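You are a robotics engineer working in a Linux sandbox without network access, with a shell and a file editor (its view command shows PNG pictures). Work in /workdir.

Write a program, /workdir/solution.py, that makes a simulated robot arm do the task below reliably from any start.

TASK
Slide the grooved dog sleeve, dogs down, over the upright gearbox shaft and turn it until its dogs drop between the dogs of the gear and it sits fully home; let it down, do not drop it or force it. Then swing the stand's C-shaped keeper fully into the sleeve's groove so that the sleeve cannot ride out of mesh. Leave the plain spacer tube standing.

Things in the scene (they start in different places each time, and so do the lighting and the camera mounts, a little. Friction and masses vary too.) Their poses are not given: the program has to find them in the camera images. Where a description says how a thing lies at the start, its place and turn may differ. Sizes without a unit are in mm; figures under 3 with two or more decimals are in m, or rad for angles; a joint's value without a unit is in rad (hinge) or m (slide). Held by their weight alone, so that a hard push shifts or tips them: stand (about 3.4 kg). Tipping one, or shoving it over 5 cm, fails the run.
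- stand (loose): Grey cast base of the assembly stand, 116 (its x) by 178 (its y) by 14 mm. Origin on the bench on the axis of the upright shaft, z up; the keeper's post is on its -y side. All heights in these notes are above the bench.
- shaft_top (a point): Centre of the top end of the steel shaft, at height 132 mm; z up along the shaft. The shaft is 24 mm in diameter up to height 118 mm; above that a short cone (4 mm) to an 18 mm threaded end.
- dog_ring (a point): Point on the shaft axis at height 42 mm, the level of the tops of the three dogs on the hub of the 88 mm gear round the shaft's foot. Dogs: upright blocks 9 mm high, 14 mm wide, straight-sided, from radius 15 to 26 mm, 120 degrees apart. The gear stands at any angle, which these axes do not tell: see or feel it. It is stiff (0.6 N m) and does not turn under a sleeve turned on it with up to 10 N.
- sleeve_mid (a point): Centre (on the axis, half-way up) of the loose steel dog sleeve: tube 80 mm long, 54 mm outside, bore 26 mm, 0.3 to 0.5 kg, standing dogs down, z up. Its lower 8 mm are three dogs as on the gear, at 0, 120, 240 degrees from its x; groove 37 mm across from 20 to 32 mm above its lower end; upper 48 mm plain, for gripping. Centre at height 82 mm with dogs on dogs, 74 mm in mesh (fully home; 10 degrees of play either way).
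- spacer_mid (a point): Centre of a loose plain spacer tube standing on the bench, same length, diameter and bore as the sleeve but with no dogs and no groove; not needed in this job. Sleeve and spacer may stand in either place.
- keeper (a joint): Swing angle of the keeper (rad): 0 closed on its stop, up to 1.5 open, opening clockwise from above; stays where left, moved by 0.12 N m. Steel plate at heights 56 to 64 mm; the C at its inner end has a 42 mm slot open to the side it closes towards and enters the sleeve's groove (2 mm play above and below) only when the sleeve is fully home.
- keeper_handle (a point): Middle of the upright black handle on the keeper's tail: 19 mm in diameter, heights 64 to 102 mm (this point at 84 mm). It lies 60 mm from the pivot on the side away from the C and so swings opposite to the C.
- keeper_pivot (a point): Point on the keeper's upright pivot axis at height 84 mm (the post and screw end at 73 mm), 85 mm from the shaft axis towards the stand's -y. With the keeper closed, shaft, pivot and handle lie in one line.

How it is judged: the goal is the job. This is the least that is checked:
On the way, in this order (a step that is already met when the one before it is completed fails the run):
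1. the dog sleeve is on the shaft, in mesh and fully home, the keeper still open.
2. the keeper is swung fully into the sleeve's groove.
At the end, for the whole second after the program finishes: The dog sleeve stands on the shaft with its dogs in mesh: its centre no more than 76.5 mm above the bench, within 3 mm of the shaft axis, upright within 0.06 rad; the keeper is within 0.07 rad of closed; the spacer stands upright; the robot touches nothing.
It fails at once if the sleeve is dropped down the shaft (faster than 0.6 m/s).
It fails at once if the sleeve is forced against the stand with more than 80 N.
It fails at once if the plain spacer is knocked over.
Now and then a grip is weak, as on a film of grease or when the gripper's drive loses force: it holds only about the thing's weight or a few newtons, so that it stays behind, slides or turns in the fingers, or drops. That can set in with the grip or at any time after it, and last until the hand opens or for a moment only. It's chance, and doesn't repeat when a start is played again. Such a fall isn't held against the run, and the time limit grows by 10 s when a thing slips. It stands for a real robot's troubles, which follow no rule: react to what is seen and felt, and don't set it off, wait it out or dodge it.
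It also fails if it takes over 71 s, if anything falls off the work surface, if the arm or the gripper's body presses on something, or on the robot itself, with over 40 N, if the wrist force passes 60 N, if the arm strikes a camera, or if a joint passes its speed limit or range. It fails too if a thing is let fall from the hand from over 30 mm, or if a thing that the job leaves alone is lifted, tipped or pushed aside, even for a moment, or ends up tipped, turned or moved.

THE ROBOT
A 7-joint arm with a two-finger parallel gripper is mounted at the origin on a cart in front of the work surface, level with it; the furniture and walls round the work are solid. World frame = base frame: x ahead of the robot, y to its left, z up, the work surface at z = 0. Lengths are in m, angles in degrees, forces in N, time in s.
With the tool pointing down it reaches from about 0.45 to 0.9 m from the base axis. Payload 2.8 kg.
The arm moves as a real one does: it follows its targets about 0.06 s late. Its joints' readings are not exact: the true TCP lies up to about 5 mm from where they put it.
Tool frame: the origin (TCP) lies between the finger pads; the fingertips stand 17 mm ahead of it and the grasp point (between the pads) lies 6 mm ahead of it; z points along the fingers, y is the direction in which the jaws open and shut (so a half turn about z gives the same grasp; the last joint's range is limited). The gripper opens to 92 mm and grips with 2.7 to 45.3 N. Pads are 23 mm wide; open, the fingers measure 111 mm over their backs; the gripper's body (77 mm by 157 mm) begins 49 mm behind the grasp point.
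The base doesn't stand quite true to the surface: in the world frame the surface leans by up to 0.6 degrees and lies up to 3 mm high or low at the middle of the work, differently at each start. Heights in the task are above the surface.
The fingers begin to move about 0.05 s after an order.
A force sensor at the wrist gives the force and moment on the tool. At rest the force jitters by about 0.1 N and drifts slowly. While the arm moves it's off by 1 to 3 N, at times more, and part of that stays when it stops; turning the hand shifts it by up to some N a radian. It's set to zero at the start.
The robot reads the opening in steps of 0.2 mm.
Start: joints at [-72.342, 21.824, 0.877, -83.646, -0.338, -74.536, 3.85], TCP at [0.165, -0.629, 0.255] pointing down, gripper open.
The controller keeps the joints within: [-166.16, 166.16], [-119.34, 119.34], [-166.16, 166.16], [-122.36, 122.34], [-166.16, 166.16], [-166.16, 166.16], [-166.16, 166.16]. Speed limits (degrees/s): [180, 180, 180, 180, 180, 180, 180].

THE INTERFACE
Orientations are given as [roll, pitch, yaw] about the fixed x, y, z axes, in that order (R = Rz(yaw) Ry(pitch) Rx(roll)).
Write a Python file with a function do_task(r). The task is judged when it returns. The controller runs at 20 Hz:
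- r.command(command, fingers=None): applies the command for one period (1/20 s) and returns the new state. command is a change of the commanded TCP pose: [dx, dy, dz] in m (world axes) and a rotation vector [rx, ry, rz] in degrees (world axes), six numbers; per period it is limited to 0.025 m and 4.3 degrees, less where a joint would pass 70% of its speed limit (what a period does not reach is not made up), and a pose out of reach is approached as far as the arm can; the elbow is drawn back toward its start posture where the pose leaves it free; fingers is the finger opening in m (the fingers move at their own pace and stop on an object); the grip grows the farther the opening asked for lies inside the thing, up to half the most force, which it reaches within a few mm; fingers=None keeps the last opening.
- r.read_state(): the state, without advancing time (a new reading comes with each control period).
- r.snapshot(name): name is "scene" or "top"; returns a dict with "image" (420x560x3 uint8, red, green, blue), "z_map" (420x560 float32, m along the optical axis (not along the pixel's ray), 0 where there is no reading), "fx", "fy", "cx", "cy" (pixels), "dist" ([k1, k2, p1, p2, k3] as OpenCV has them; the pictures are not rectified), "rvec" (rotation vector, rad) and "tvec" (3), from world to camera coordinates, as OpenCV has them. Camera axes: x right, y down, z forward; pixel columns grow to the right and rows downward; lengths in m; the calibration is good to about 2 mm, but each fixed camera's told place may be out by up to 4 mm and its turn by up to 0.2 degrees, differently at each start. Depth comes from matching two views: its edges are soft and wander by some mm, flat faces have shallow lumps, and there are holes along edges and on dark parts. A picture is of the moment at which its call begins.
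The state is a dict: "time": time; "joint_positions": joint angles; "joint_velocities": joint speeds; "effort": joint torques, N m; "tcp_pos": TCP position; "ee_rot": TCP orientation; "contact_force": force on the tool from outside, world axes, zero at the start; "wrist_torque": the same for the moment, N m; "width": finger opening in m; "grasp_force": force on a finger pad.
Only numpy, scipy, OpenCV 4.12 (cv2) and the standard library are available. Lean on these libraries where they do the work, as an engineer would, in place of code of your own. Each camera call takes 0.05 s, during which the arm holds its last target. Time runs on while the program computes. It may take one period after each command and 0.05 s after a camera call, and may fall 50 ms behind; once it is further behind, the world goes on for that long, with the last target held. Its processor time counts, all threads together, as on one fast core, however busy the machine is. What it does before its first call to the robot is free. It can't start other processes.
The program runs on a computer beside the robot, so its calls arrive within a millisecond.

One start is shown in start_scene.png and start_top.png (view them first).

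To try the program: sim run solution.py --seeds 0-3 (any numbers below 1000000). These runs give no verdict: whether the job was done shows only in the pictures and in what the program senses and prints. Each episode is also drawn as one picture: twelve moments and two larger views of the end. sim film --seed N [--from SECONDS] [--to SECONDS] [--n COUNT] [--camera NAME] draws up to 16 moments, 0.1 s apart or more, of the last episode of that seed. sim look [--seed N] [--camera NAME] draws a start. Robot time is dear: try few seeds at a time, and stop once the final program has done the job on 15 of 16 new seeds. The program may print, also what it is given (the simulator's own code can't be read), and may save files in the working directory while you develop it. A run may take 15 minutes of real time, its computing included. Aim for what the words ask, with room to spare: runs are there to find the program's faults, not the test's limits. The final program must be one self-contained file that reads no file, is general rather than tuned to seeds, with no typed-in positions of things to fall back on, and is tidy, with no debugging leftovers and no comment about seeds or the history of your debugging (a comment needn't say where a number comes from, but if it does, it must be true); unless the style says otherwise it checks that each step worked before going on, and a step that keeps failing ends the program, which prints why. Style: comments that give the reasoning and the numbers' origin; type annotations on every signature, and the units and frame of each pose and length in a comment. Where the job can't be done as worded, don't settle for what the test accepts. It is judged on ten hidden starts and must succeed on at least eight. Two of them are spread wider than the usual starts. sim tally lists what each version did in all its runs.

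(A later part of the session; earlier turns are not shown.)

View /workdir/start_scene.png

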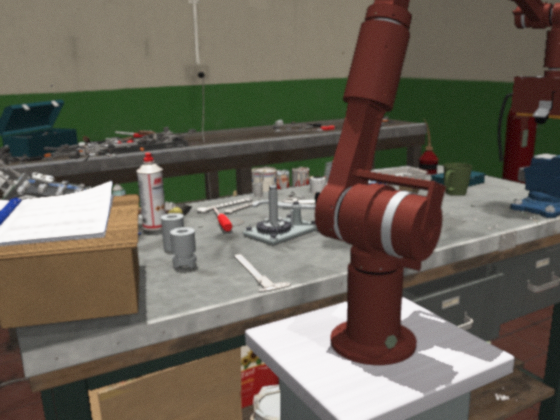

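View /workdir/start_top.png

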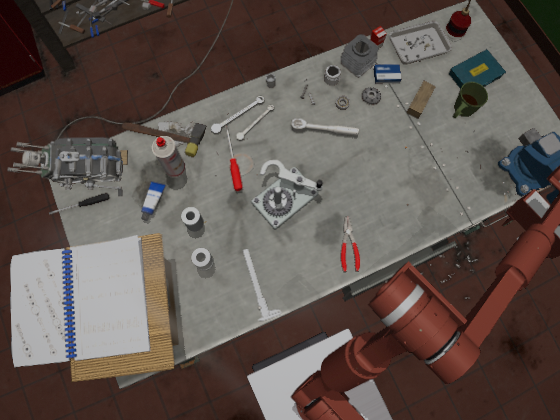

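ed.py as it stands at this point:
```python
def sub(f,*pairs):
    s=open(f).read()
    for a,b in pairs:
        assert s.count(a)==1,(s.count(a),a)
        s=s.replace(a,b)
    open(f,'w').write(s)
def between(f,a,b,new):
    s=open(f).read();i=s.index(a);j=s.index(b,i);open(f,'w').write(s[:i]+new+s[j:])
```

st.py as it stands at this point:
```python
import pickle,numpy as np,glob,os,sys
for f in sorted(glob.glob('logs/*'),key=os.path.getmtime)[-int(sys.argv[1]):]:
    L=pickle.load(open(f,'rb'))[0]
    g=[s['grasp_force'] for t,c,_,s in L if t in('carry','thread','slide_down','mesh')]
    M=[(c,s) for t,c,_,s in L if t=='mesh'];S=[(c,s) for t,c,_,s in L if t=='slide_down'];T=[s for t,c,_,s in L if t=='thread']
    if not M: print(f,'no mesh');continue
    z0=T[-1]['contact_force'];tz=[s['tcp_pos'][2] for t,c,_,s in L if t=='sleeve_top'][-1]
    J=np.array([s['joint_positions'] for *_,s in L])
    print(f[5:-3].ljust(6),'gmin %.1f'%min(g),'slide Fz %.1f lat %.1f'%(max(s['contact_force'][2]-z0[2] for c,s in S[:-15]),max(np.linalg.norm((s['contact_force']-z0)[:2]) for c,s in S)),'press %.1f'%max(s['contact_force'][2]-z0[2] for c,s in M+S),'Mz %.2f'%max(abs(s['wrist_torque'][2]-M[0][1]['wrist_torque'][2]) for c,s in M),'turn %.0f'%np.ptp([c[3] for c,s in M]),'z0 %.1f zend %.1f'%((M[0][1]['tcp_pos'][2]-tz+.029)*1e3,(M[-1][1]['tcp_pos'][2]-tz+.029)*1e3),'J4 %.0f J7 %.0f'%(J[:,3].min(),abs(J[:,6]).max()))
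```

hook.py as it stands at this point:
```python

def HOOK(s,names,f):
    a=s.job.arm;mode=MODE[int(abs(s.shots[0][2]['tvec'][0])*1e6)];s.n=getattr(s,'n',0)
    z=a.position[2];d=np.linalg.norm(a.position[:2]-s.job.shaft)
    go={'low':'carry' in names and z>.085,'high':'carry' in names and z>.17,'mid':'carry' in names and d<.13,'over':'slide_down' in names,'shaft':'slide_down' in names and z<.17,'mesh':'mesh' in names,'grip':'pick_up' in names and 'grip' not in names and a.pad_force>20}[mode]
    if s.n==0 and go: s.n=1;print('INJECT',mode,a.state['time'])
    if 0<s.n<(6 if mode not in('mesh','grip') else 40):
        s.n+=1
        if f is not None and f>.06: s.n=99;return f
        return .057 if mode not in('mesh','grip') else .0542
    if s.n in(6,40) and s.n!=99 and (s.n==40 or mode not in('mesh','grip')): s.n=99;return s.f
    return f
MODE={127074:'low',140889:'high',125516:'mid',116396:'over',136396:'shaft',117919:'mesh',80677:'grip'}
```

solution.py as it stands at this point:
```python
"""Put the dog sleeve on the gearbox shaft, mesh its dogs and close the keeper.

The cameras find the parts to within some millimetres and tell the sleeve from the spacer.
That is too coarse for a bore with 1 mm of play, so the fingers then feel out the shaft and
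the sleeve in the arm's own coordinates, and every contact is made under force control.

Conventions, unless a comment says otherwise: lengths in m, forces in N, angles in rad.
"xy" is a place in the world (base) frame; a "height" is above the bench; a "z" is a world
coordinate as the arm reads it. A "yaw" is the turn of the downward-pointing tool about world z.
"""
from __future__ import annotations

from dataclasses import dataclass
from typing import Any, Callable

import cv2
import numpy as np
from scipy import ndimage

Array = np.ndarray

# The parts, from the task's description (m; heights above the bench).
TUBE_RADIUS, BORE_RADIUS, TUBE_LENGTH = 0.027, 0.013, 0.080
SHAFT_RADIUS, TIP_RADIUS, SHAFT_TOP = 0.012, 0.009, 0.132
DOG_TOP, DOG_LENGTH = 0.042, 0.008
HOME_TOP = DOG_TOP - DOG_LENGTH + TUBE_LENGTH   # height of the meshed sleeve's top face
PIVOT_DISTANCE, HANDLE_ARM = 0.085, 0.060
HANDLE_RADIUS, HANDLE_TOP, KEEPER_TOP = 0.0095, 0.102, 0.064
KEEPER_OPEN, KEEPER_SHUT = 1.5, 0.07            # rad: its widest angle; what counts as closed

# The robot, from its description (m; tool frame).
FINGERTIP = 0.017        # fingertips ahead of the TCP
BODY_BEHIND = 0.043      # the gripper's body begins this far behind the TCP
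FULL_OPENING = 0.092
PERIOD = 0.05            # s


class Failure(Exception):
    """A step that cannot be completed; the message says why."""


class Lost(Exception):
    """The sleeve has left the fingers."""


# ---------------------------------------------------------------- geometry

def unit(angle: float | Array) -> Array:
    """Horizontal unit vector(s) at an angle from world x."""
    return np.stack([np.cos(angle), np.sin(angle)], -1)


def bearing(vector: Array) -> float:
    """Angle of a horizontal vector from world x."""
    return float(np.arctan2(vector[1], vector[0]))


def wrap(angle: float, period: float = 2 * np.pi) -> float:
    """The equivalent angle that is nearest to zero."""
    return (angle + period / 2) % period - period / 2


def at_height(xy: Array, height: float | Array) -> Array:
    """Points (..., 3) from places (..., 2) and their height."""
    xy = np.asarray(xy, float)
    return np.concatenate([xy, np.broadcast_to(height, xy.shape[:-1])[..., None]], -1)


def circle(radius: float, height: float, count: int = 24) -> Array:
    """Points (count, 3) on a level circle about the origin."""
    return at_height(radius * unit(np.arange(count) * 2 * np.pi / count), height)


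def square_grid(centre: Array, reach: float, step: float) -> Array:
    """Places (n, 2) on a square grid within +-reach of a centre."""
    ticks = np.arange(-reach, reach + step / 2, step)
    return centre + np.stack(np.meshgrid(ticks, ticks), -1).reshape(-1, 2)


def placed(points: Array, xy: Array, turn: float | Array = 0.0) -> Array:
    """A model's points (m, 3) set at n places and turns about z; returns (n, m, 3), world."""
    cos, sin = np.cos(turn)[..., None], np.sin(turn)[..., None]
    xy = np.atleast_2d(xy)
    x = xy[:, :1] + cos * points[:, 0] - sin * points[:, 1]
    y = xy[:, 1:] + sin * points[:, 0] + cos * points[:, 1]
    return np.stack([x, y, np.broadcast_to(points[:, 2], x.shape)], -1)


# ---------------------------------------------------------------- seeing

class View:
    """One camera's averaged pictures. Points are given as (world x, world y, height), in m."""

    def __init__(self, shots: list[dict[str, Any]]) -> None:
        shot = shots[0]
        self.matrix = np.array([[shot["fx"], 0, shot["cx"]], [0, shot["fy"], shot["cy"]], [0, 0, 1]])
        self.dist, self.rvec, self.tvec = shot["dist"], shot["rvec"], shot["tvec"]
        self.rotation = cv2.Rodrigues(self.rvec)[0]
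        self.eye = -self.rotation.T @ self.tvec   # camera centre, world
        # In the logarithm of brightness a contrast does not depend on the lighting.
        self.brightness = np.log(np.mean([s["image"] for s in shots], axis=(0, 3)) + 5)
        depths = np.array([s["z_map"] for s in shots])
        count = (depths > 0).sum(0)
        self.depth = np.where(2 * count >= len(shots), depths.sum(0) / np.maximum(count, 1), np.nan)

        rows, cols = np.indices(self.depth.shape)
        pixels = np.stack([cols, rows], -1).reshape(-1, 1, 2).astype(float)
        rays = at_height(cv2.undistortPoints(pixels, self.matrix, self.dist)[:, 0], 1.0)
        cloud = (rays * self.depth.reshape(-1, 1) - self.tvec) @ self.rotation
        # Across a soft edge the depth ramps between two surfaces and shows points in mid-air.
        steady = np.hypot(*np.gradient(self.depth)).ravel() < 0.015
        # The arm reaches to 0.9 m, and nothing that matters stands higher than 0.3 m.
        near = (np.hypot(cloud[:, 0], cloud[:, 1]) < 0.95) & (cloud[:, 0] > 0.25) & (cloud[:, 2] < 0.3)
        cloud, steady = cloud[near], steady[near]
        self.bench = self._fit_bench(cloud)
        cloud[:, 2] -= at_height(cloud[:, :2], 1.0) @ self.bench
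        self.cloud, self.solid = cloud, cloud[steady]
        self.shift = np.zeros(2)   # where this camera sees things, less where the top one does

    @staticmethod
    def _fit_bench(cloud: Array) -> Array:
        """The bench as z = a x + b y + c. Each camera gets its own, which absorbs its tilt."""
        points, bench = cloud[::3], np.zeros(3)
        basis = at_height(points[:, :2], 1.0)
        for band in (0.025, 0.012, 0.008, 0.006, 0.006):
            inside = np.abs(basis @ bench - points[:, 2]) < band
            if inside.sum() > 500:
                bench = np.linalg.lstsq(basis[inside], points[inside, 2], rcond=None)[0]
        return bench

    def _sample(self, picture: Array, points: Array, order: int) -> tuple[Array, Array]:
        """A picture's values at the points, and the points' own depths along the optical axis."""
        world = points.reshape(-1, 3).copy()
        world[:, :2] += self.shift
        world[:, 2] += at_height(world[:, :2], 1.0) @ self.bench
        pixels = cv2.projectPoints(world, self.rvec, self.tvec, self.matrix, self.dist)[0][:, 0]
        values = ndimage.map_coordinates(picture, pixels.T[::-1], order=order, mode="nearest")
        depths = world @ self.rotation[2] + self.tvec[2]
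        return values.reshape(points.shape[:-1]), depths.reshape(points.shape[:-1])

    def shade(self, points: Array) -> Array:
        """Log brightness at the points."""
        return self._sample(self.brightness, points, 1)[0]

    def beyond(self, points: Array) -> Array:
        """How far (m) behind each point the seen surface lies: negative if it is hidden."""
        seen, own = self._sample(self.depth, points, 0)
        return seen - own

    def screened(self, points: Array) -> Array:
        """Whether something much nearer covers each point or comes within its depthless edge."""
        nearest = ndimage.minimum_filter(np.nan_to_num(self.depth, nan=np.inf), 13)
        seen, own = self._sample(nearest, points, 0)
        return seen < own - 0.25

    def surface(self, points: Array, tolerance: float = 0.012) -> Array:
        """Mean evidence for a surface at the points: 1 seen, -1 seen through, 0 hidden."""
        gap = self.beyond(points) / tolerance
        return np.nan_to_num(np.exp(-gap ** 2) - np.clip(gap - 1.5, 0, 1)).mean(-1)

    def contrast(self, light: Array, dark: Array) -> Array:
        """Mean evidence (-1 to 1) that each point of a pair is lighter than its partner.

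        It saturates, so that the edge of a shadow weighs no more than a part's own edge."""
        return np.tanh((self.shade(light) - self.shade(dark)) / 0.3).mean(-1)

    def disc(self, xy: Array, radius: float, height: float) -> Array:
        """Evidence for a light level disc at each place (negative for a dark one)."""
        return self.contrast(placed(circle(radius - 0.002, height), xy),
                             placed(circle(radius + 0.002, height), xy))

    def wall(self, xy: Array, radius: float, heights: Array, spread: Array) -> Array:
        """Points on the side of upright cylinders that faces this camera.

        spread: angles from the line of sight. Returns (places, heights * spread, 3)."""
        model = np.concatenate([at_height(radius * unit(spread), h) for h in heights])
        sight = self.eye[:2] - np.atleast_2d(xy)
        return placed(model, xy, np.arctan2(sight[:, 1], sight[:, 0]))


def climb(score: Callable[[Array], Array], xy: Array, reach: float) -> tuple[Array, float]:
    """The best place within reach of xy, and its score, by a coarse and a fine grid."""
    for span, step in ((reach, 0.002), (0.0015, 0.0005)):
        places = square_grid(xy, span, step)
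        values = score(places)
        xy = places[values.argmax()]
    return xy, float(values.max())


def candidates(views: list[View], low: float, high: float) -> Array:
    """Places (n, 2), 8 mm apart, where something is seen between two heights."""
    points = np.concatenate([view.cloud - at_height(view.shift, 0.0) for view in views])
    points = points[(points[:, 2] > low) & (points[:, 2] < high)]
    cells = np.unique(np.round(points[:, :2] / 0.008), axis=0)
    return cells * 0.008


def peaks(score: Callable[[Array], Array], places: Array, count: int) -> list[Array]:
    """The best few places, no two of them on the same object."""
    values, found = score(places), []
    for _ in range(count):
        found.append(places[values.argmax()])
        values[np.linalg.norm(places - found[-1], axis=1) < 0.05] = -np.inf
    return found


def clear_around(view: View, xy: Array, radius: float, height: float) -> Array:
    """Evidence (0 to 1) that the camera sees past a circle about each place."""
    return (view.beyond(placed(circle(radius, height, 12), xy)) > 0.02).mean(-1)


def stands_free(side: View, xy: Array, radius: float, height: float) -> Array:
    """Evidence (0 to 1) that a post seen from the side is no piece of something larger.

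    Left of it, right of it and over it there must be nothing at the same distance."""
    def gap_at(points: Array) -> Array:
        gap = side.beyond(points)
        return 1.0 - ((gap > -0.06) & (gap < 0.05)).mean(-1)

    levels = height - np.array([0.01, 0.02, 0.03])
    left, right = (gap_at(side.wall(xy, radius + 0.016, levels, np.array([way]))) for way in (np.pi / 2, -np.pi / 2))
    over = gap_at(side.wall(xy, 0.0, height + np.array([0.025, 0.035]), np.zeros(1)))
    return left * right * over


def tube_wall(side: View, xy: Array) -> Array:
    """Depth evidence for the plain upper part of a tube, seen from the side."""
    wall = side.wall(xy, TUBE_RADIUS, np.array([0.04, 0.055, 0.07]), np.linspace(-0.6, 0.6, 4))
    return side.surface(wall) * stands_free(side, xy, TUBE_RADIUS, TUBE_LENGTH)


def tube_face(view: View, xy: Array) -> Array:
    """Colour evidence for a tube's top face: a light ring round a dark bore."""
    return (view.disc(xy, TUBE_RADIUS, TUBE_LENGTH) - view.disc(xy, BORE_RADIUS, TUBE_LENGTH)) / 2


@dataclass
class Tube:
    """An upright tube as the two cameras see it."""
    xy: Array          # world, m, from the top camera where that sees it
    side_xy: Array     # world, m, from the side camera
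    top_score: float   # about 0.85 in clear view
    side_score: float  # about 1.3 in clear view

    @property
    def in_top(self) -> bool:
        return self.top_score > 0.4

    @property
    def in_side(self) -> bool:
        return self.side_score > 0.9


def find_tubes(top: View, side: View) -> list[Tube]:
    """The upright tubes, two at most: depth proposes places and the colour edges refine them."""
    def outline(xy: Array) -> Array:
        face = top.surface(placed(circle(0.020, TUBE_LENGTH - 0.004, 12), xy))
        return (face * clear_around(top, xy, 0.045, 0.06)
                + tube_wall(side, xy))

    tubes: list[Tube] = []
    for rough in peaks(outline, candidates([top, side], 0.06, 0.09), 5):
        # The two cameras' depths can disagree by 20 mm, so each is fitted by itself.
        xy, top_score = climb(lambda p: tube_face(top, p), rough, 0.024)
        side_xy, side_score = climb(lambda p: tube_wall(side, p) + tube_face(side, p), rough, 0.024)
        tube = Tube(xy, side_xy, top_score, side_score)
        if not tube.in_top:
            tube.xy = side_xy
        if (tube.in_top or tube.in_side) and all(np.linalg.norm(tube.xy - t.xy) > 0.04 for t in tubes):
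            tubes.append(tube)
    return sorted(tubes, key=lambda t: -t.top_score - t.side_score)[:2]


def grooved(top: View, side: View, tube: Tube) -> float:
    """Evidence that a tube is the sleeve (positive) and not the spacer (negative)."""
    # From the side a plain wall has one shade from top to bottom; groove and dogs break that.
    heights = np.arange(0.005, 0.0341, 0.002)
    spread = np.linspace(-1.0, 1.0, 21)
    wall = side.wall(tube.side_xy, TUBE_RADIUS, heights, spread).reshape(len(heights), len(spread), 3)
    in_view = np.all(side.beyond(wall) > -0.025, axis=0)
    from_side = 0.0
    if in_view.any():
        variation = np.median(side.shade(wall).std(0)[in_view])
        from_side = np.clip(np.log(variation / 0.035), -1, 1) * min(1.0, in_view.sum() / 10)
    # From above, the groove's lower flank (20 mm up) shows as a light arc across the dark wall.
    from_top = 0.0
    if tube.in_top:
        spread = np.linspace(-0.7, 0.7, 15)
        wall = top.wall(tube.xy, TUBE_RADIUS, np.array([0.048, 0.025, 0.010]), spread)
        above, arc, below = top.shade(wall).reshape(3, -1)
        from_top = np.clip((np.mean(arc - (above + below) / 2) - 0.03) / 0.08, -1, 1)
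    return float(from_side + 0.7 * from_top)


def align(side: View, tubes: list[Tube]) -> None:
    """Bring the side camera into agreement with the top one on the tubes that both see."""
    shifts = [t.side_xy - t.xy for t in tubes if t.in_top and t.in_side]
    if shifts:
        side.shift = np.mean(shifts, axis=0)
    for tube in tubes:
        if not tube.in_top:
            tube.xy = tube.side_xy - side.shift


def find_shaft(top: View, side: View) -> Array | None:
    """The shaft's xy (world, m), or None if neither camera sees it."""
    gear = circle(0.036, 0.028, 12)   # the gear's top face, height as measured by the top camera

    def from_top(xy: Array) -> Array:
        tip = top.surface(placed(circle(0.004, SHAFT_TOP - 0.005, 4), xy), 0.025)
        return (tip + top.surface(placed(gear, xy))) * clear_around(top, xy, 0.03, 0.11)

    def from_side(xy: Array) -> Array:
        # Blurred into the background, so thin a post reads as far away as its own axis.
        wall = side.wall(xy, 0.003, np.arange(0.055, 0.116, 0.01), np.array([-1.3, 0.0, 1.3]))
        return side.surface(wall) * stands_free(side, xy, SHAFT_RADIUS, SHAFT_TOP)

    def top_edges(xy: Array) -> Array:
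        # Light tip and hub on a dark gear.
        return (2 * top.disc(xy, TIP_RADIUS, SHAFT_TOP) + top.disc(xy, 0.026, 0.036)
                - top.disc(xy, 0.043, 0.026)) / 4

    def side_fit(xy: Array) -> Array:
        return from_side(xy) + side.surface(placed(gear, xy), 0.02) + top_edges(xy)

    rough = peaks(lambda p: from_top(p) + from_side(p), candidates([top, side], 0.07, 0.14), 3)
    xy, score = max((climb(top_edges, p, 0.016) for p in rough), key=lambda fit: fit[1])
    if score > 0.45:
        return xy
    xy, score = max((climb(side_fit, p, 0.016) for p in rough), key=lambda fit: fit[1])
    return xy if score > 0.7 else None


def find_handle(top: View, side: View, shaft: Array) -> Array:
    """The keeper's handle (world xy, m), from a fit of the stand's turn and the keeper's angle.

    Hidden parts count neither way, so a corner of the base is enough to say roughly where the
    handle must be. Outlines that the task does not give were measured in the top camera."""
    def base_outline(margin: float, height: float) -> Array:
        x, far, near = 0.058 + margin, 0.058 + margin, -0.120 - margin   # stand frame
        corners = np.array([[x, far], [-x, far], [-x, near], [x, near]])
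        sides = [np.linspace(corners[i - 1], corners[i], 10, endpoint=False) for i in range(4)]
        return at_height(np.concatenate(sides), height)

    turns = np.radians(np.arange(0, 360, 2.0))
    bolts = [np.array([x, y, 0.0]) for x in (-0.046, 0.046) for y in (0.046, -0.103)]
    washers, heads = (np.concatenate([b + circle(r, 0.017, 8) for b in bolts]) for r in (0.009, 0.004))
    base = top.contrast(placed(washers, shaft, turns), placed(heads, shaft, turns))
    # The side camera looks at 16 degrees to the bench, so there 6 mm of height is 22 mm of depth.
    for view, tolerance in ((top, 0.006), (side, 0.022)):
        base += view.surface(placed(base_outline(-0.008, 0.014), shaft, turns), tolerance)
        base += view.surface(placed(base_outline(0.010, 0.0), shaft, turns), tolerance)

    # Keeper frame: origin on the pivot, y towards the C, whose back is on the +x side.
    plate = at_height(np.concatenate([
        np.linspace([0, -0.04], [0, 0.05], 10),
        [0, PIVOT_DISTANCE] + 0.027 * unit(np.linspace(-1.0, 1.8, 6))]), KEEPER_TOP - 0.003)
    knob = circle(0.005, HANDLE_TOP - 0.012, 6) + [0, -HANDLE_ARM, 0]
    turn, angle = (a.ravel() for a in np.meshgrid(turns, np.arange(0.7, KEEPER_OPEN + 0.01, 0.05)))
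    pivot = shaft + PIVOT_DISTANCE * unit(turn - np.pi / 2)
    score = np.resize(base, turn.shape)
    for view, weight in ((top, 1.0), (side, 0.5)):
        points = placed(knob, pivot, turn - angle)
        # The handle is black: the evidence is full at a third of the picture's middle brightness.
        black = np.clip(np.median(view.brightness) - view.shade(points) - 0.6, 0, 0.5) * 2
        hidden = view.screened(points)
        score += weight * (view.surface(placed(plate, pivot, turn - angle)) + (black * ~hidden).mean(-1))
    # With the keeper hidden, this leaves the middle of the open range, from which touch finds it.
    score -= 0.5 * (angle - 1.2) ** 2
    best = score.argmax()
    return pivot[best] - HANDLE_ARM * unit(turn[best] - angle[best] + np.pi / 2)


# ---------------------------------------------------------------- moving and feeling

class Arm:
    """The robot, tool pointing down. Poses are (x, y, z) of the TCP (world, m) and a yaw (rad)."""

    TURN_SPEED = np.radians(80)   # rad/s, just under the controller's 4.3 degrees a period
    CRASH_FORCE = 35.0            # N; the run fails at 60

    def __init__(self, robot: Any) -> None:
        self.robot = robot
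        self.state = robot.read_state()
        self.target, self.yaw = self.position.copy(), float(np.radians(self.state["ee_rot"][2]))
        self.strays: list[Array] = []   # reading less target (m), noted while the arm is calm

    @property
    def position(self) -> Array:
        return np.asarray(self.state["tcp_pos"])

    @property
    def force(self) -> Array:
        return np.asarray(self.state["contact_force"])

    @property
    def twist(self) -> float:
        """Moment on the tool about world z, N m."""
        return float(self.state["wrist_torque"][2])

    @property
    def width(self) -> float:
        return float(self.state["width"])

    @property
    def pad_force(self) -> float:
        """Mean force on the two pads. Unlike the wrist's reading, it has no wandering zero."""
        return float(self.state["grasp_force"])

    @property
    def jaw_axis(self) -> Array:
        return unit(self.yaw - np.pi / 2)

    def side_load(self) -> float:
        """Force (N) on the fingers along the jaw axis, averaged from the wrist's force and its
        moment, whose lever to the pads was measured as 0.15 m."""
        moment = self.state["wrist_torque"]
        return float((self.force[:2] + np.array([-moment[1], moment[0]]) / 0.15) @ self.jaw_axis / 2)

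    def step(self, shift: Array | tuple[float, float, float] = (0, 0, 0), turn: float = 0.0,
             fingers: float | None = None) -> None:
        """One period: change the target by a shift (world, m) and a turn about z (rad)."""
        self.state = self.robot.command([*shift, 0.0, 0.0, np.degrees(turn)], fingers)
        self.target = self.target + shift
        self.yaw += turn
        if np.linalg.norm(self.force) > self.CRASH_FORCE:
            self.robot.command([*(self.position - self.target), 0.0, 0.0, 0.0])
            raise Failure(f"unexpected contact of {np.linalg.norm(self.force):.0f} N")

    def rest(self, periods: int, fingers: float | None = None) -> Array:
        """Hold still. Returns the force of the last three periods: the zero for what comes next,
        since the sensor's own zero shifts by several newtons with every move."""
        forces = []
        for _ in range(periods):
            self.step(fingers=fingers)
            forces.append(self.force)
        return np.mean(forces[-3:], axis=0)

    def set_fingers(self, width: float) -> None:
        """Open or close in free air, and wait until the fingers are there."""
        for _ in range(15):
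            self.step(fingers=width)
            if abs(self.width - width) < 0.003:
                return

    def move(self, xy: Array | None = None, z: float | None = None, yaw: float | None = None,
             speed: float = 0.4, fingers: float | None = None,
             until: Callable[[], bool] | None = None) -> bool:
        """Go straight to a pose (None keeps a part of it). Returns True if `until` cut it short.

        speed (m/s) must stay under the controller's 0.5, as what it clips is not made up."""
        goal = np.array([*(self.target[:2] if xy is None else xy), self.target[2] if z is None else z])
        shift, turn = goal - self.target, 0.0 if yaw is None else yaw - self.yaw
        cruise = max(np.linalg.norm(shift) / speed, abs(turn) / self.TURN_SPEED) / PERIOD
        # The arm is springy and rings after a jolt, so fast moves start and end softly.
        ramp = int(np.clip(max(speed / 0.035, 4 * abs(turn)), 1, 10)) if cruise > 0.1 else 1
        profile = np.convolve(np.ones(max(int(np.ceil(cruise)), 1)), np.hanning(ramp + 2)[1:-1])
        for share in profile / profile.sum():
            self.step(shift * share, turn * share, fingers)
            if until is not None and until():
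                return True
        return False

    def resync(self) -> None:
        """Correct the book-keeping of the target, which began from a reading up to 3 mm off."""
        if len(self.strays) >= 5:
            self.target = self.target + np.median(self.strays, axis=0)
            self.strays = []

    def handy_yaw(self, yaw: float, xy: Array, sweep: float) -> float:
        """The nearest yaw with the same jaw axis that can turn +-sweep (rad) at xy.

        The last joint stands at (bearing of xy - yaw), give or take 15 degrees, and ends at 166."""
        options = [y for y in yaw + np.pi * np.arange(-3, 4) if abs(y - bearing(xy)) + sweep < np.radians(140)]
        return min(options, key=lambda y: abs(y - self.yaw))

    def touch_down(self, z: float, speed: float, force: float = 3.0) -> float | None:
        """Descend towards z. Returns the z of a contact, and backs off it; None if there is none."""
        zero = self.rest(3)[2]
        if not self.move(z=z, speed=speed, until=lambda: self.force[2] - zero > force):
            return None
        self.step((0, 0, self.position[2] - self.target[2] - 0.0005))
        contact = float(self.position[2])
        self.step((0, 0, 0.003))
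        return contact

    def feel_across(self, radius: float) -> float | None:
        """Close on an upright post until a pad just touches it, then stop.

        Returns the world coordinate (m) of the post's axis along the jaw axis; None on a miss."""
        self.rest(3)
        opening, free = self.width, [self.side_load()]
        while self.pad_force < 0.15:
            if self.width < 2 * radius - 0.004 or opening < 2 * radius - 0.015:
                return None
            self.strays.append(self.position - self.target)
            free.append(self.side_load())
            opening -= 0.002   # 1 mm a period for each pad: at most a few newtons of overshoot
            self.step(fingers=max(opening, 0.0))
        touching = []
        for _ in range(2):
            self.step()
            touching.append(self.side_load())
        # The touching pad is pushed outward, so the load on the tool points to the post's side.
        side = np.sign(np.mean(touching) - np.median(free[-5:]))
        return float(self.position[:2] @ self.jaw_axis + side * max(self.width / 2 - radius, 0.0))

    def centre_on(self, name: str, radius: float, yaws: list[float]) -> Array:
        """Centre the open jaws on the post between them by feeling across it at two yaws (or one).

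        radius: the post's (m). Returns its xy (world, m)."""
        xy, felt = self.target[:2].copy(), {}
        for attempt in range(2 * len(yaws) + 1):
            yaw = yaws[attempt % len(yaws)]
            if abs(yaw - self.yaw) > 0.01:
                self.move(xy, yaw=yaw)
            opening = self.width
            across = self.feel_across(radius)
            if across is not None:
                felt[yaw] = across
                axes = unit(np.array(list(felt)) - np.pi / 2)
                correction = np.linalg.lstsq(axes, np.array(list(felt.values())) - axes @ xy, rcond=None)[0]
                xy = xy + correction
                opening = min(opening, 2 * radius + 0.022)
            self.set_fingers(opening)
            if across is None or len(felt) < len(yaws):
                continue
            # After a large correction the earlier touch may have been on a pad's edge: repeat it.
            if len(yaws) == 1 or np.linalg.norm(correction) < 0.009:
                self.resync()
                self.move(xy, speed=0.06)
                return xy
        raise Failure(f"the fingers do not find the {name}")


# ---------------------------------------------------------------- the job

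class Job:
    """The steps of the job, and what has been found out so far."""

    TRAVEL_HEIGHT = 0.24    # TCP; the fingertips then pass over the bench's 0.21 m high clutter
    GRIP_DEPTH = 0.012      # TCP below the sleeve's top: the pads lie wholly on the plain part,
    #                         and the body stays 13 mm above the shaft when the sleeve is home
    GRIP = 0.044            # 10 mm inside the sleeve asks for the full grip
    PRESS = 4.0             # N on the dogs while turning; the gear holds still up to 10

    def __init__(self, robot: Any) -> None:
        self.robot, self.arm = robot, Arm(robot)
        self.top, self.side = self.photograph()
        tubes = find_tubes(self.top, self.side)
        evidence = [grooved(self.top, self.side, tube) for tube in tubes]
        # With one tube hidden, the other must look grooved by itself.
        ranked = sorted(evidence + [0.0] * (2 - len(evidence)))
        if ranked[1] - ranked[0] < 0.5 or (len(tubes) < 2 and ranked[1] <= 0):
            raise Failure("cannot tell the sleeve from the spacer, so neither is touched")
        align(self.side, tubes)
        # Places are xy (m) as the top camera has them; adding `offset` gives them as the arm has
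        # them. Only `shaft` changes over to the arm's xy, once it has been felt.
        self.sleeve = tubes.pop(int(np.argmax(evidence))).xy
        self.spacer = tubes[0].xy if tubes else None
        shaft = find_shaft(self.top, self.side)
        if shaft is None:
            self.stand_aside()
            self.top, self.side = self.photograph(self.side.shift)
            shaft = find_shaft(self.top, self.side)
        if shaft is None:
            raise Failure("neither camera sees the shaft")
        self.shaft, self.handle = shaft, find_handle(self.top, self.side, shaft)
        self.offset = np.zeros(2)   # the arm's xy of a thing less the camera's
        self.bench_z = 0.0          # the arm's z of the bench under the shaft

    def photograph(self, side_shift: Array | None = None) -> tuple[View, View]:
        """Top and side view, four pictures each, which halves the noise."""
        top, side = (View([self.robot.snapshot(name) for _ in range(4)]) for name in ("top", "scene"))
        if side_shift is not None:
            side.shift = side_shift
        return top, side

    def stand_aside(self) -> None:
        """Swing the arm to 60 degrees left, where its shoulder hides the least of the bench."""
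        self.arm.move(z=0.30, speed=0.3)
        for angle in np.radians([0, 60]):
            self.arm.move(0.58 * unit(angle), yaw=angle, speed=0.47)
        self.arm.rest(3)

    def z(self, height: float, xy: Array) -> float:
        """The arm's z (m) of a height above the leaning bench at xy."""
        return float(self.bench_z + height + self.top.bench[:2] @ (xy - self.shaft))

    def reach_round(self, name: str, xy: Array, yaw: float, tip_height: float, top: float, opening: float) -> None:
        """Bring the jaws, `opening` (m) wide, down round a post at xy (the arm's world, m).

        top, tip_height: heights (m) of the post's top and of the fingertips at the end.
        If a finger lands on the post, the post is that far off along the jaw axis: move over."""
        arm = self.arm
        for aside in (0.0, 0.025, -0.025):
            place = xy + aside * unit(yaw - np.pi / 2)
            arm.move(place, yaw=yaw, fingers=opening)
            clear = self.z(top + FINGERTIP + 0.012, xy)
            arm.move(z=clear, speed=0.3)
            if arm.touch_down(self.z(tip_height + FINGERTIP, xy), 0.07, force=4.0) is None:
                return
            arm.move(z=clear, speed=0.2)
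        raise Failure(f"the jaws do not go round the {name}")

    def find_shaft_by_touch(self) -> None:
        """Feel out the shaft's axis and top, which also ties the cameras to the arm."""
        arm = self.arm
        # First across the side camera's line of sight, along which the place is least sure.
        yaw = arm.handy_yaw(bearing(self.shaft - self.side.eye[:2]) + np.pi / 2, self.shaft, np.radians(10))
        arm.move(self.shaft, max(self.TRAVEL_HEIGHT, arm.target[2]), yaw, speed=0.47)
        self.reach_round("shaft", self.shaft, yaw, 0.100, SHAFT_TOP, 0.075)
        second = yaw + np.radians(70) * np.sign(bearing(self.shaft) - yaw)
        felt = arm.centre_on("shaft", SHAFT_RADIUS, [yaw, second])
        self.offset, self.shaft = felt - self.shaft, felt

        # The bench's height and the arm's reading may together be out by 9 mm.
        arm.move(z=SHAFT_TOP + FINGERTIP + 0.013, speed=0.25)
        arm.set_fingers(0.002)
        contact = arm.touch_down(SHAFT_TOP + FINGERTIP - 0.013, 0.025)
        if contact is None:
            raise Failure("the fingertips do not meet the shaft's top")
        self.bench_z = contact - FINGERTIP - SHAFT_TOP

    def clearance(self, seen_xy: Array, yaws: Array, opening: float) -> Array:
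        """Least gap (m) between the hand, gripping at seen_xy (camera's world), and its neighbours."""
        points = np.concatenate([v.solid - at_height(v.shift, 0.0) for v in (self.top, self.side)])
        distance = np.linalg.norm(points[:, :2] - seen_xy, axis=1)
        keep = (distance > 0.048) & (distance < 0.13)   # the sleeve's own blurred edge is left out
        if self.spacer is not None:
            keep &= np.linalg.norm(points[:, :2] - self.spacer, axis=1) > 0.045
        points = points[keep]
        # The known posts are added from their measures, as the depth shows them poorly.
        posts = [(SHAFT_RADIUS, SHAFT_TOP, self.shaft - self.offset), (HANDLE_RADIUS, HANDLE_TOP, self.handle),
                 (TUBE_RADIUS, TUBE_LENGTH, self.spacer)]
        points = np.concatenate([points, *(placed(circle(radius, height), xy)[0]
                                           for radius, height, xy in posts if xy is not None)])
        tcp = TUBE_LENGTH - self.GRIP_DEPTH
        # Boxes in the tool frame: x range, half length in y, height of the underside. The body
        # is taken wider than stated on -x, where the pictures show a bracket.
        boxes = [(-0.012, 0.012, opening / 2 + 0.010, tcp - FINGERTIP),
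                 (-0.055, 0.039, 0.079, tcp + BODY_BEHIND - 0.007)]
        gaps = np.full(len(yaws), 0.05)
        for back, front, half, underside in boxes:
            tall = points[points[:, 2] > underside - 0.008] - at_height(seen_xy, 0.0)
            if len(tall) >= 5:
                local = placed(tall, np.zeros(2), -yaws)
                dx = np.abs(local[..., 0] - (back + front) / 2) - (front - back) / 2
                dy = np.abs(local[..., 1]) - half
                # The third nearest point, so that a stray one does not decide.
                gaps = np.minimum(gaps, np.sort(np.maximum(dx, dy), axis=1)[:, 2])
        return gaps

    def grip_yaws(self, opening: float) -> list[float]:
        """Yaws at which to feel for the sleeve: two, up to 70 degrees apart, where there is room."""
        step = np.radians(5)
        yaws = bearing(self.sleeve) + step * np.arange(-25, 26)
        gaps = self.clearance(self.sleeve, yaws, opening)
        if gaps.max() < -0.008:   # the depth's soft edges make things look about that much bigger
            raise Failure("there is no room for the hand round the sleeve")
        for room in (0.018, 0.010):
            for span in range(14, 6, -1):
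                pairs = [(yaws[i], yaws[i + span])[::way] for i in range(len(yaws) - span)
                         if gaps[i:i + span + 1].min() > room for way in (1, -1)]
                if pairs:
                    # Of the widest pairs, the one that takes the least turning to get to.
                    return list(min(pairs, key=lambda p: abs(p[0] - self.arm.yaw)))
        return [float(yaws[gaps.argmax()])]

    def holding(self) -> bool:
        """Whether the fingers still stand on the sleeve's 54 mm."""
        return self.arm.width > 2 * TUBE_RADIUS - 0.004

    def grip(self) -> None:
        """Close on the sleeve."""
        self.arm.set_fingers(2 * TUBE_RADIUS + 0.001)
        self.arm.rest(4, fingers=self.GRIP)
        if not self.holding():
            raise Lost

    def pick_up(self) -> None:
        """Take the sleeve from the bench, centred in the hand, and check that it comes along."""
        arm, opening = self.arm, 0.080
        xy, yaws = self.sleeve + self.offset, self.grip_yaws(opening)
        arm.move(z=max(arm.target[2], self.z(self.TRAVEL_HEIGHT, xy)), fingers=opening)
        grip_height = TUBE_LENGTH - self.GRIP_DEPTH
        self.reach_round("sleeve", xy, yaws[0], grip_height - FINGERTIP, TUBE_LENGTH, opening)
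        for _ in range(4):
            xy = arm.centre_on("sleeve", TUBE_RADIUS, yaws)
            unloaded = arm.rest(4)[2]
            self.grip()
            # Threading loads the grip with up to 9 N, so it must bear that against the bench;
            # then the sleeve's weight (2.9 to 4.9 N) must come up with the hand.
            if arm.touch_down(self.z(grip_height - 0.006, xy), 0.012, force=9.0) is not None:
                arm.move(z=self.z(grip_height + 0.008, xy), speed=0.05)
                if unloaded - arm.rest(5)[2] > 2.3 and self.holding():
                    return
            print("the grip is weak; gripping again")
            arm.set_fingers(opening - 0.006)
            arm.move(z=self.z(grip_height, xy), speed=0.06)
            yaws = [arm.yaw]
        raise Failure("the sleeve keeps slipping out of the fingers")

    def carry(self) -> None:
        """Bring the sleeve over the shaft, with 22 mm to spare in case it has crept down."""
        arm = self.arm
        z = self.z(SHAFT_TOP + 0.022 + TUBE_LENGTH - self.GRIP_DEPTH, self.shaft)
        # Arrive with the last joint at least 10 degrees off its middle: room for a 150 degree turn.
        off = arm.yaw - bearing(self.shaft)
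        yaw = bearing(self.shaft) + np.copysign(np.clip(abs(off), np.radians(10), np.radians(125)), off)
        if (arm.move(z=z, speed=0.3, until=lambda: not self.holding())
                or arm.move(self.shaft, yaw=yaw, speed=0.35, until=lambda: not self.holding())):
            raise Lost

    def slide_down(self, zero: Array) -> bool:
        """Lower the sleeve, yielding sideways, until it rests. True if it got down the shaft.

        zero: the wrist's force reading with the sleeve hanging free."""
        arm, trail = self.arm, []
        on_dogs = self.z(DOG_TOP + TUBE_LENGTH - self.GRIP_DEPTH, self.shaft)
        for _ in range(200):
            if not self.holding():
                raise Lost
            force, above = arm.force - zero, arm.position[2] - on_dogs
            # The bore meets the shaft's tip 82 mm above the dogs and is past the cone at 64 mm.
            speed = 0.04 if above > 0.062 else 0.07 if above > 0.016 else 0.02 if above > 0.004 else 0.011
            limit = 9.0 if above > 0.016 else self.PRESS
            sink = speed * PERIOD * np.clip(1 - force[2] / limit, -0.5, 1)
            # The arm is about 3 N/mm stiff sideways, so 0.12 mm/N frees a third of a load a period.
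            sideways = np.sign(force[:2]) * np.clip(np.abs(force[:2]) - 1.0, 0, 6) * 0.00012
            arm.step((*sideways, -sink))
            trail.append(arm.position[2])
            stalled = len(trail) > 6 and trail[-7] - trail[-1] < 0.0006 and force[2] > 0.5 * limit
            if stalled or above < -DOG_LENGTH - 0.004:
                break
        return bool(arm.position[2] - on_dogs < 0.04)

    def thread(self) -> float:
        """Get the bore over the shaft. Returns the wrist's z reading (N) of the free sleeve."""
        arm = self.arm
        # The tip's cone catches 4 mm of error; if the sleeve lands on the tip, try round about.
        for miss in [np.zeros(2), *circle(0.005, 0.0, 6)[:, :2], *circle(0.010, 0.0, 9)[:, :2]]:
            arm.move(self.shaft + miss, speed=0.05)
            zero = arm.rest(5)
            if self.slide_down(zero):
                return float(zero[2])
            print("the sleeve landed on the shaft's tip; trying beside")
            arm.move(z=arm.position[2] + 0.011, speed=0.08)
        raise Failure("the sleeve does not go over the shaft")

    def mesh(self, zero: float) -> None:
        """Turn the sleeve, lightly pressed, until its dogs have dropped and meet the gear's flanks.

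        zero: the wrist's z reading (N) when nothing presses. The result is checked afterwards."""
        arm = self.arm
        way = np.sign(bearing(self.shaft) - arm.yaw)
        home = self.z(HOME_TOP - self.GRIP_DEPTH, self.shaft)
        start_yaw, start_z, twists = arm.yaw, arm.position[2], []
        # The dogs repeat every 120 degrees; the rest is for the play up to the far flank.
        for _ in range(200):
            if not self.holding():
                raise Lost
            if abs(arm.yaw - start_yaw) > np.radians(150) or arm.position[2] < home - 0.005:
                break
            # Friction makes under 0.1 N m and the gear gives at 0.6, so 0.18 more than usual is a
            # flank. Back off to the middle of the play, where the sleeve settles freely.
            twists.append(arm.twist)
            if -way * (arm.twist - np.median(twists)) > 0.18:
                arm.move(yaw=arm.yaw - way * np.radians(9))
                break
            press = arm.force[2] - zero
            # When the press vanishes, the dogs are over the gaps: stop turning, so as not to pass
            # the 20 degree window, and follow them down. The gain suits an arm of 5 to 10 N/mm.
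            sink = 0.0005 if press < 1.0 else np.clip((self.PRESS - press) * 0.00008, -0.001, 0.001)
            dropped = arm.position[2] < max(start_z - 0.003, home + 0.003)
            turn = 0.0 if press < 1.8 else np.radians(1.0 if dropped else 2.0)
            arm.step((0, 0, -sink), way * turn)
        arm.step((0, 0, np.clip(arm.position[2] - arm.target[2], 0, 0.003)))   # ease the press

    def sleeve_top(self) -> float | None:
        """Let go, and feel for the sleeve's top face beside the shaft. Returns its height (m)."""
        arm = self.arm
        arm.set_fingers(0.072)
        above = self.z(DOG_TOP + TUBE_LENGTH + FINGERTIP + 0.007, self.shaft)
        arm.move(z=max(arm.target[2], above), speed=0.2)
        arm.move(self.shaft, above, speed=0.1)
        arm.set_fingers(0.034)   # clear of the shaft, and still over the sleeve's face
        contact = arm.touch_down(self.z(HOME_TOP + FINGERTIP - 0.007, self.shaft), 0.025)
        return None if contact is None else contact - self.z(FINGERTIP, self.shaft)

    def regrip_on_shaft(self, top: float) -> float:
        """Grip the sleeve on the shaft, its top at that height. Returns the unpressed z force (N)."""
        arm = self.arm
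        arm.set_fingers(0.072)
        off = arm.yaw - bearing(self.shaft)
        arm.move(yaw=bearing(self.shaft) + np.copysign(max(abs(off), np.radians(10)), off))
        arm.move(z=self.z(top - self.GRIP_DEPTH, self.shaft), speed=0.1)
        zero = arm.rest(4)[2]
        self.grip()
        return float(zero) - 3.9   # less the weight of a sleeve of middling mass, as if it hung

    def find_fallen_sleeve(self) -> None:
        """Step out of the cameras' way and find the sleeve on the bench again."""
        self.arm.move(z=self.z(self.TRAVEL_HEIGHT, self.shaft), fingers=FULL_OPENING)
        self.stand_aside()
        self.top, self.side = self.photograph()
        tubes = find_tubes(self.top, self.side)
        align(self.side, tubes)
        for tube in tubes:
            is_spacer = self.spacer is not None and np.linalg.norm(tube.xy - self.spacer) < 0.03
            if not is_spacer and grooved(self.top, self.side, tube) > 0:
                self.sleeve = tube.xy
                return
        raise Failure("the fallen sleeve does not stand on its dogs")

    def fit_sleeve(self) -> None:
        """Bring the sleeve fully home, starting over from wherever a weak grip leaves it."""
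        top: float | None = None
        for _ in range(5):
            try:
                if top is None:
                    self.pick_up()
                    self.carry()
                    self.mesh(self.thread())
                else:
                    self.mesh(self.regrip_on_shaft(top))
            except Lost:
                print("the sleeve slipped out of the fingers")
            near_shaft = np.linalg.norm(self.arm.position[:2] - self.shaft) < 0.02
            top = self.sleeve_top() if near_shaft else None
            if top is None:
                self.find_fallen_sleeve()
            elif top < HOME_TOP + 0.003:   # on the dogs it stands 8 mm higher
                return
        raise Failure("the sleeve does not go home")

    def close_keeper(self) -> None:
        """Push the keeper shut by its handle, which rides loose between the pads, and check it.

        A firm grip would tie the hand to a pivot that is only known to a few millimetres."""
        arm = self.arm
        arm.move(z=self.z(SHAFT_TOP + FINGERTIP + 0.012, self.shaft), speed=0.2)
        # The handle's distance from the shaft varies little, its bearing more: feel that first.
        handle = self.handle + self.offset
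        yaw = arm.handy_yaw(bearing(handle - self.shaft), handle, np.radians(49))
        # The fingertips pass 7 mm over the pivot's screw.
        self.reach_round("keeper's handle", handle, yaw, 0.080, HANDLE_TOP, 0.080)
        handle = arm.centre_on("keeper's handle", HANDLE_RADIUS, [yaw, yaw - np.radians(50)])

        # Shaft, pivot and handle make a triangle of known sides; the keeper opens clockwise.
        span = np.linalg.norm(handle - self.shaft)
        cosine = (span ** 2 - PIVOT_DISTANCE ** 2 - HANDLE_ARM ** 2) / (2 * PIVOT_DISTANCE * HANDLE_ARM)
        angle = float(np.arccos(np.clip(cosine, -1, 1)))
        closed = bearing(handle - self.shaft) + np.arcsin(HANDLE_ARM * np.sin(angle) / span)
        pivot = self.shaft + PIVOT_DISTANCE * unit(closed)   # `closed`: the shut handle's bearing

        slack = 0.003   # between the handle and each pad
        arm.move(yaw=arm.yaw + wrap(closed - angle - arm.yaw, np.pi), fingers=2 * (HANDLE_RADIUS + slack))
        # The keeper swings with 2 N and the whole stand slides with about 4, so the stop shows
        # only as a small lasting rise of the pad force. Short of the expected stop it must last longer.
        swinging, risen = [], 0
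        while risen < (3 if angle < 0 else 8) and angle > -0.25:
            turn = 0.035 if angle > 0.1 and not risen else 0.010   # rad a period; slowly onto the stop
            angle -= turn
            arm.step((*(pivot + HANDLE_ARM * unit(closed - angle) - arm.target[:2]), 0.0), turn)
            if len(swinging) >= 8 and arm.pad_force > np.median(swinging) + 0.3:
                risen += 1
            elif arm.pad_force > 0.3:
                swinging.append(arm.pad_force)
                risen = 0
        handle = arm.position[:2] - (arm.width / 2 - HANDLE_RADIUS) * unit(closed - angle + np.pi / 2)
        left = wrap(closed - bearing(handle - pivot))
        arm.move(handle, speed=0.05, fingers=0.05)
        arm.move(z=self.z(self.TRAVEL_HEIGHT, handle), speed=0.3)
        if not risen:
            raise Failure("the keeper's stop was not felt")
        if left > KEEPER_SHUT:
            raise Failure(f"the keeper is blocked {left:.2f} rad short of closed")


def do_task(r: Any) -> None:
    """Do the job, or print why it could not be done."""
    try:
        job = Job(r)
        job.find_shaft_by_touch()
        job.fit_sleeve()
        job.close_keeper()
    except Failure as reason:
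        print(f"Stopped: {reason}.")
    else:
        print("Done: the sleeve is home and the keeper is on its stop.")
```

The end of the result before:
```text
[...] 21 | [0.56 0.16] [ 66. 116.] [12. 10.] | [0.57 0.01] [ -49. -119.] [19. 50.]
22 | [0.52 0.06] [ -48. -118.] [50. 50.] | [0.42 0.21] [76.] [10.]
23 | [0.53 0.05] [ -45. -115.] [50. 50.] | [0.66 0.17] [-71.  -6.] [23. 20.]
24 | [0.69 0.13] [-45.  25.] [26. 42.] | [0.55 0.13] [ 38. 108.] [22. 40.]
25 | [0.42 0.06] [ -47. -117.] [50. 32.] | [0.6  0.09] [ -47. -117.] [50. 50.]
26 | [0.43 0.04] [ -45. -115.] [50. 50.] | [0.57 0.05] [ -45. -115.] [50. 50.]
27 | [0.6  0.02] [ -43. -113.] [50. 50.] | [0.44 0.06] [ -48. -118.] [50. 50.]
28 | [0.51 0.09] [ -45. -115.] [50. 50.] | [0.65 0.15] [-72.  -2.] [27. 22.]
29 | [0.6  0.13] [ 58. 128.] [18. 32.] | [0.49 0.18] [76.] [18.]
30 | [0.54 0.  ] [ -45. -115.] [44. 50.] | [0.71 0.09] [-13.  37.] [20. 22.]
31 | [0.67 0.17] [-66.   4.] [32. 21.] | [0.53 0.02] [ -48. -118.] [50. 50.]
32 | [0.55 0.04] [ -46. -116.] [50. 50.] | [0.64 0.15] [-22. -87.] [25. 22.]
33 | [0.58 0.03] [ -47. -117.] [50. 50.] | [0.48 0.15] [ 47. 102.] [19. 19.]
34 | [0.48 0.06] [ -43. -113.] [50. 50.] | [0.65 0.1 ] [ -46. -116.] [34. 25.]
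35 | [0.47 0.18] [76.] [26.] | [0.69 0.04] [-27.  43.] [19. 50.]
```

```bash
cd /workdir; python3 - <<'E'
from ed import *
sub('solution.py',('''    left, right = (gap_at(side.wall(xy, radius + 0.016, levels, np.array([way]))) for way in (np.pi / 2, -np.pi / 2))
''','''    left, right = (gap_at(side.wall(xy, radius + 0.016, levels, np.array([way * np.pi / 2]))) for way in (1, -1))
'''),('''        return (face * clear_around(top, xy, 0.045, 0.06)
                + tube_wall(side, xy))''','''        return face * clear_around(top, xy, 0.045, 0.06) + tube_wall(side, xy)'''))
E
sed -i 's/else .0542/else .0548/; s/(6 if mode not in(.mesh.,.grip.) else 40)/(6 if mode not in("mesh","grip") else 150)/; s/s.n in(6,40)/s.n in(6,150)/; s/s.n==40/s.n==150/; s/s.n=99/s.n=999/g; s/80677:.grip./80677:"grip",87632:"none"/; s/go={/go={"none":False,/' hook.py
cat solution.py devtail.py hook.py > inj.py; (sim run inj.py --seeds 5-6; sim run inj.py --seeds 26) | grep -v -e printed; python3 st.py 3
```

```text
seed 5: ran (40.13 s, 0.23 s of it while the program computed)
  peaks (forces smoothed over 0.04 s; joint_speed as a share of its limit): {'wrist_N': 8.94, 'joint_speed': 0.52}
    INJECT mesh 22.375
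    Done: the sleeve is home and the keeper is on its stop.
    T 38.8 offset [ 4.9 -1. ] z 1.3 shaft [ 0.466 -0.108] sleeve [0.542 0.002]
    id 117919
seed 6: ran (45.17 s, 0.22 s of it while the program computed)
  peaks (forces smoothed over 0.04 s; joint_speed as a share of its limit): {'wrist_N': 12.12, 'joint_speed': 0.49}
    INJECT grip 13.7167
    the grip is weak; gripping again
    Done: the sleeve is home and the keeper is on its stop.
    T 43.9 offset [ 2.8 -0. ] z 4.7 shaft [ 0.548 -0.129] sleeve [0.551 0.037]
    id 80677
seed 5 drawn, picture: /workdir/pics/film_103_5.png
seed 6 drawn, picture: /workdir/pics/film_103_6.png
2 run
seed 26: ran (41.17 s, 0.32 s of it while the program computed)
  peaks (forces smoothed over 0.04 s; joint_speed as a share of its limit): {'wrist_N': 10.21, 'joint_speed': 0.56}
    Done: the sleeve is home and the keeper is on its stop.
    T 39.9 offset [ 4.5 -2.1] z 0.6 shaft [ 0.46  -0.203] sleeve [0.438 0.198]
    id 87632
seed 26 drawn, picture: /workdir/pics/film_104_26.png
1 run
117919 gmin 0.0 slide Fz 1.1 lat 1.2 press 8.6 Mz 0.13 turn 148 z0 7.7 zend 8.3 J4 -121 J7 123
80677  gmin 22.6 slide Fz 0.7 lat 0.8 press 10.4 Mz 0.41 turn 71 z0 8.1 zend 0.7 J4 -110 J7 128
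87632  gmin 22.6 slide Fz 0.7 lat 1.1 press 7.6 Mz 0.33 turn 62 z0 8.1 zend -0.0 J4 -119 J7 121
```

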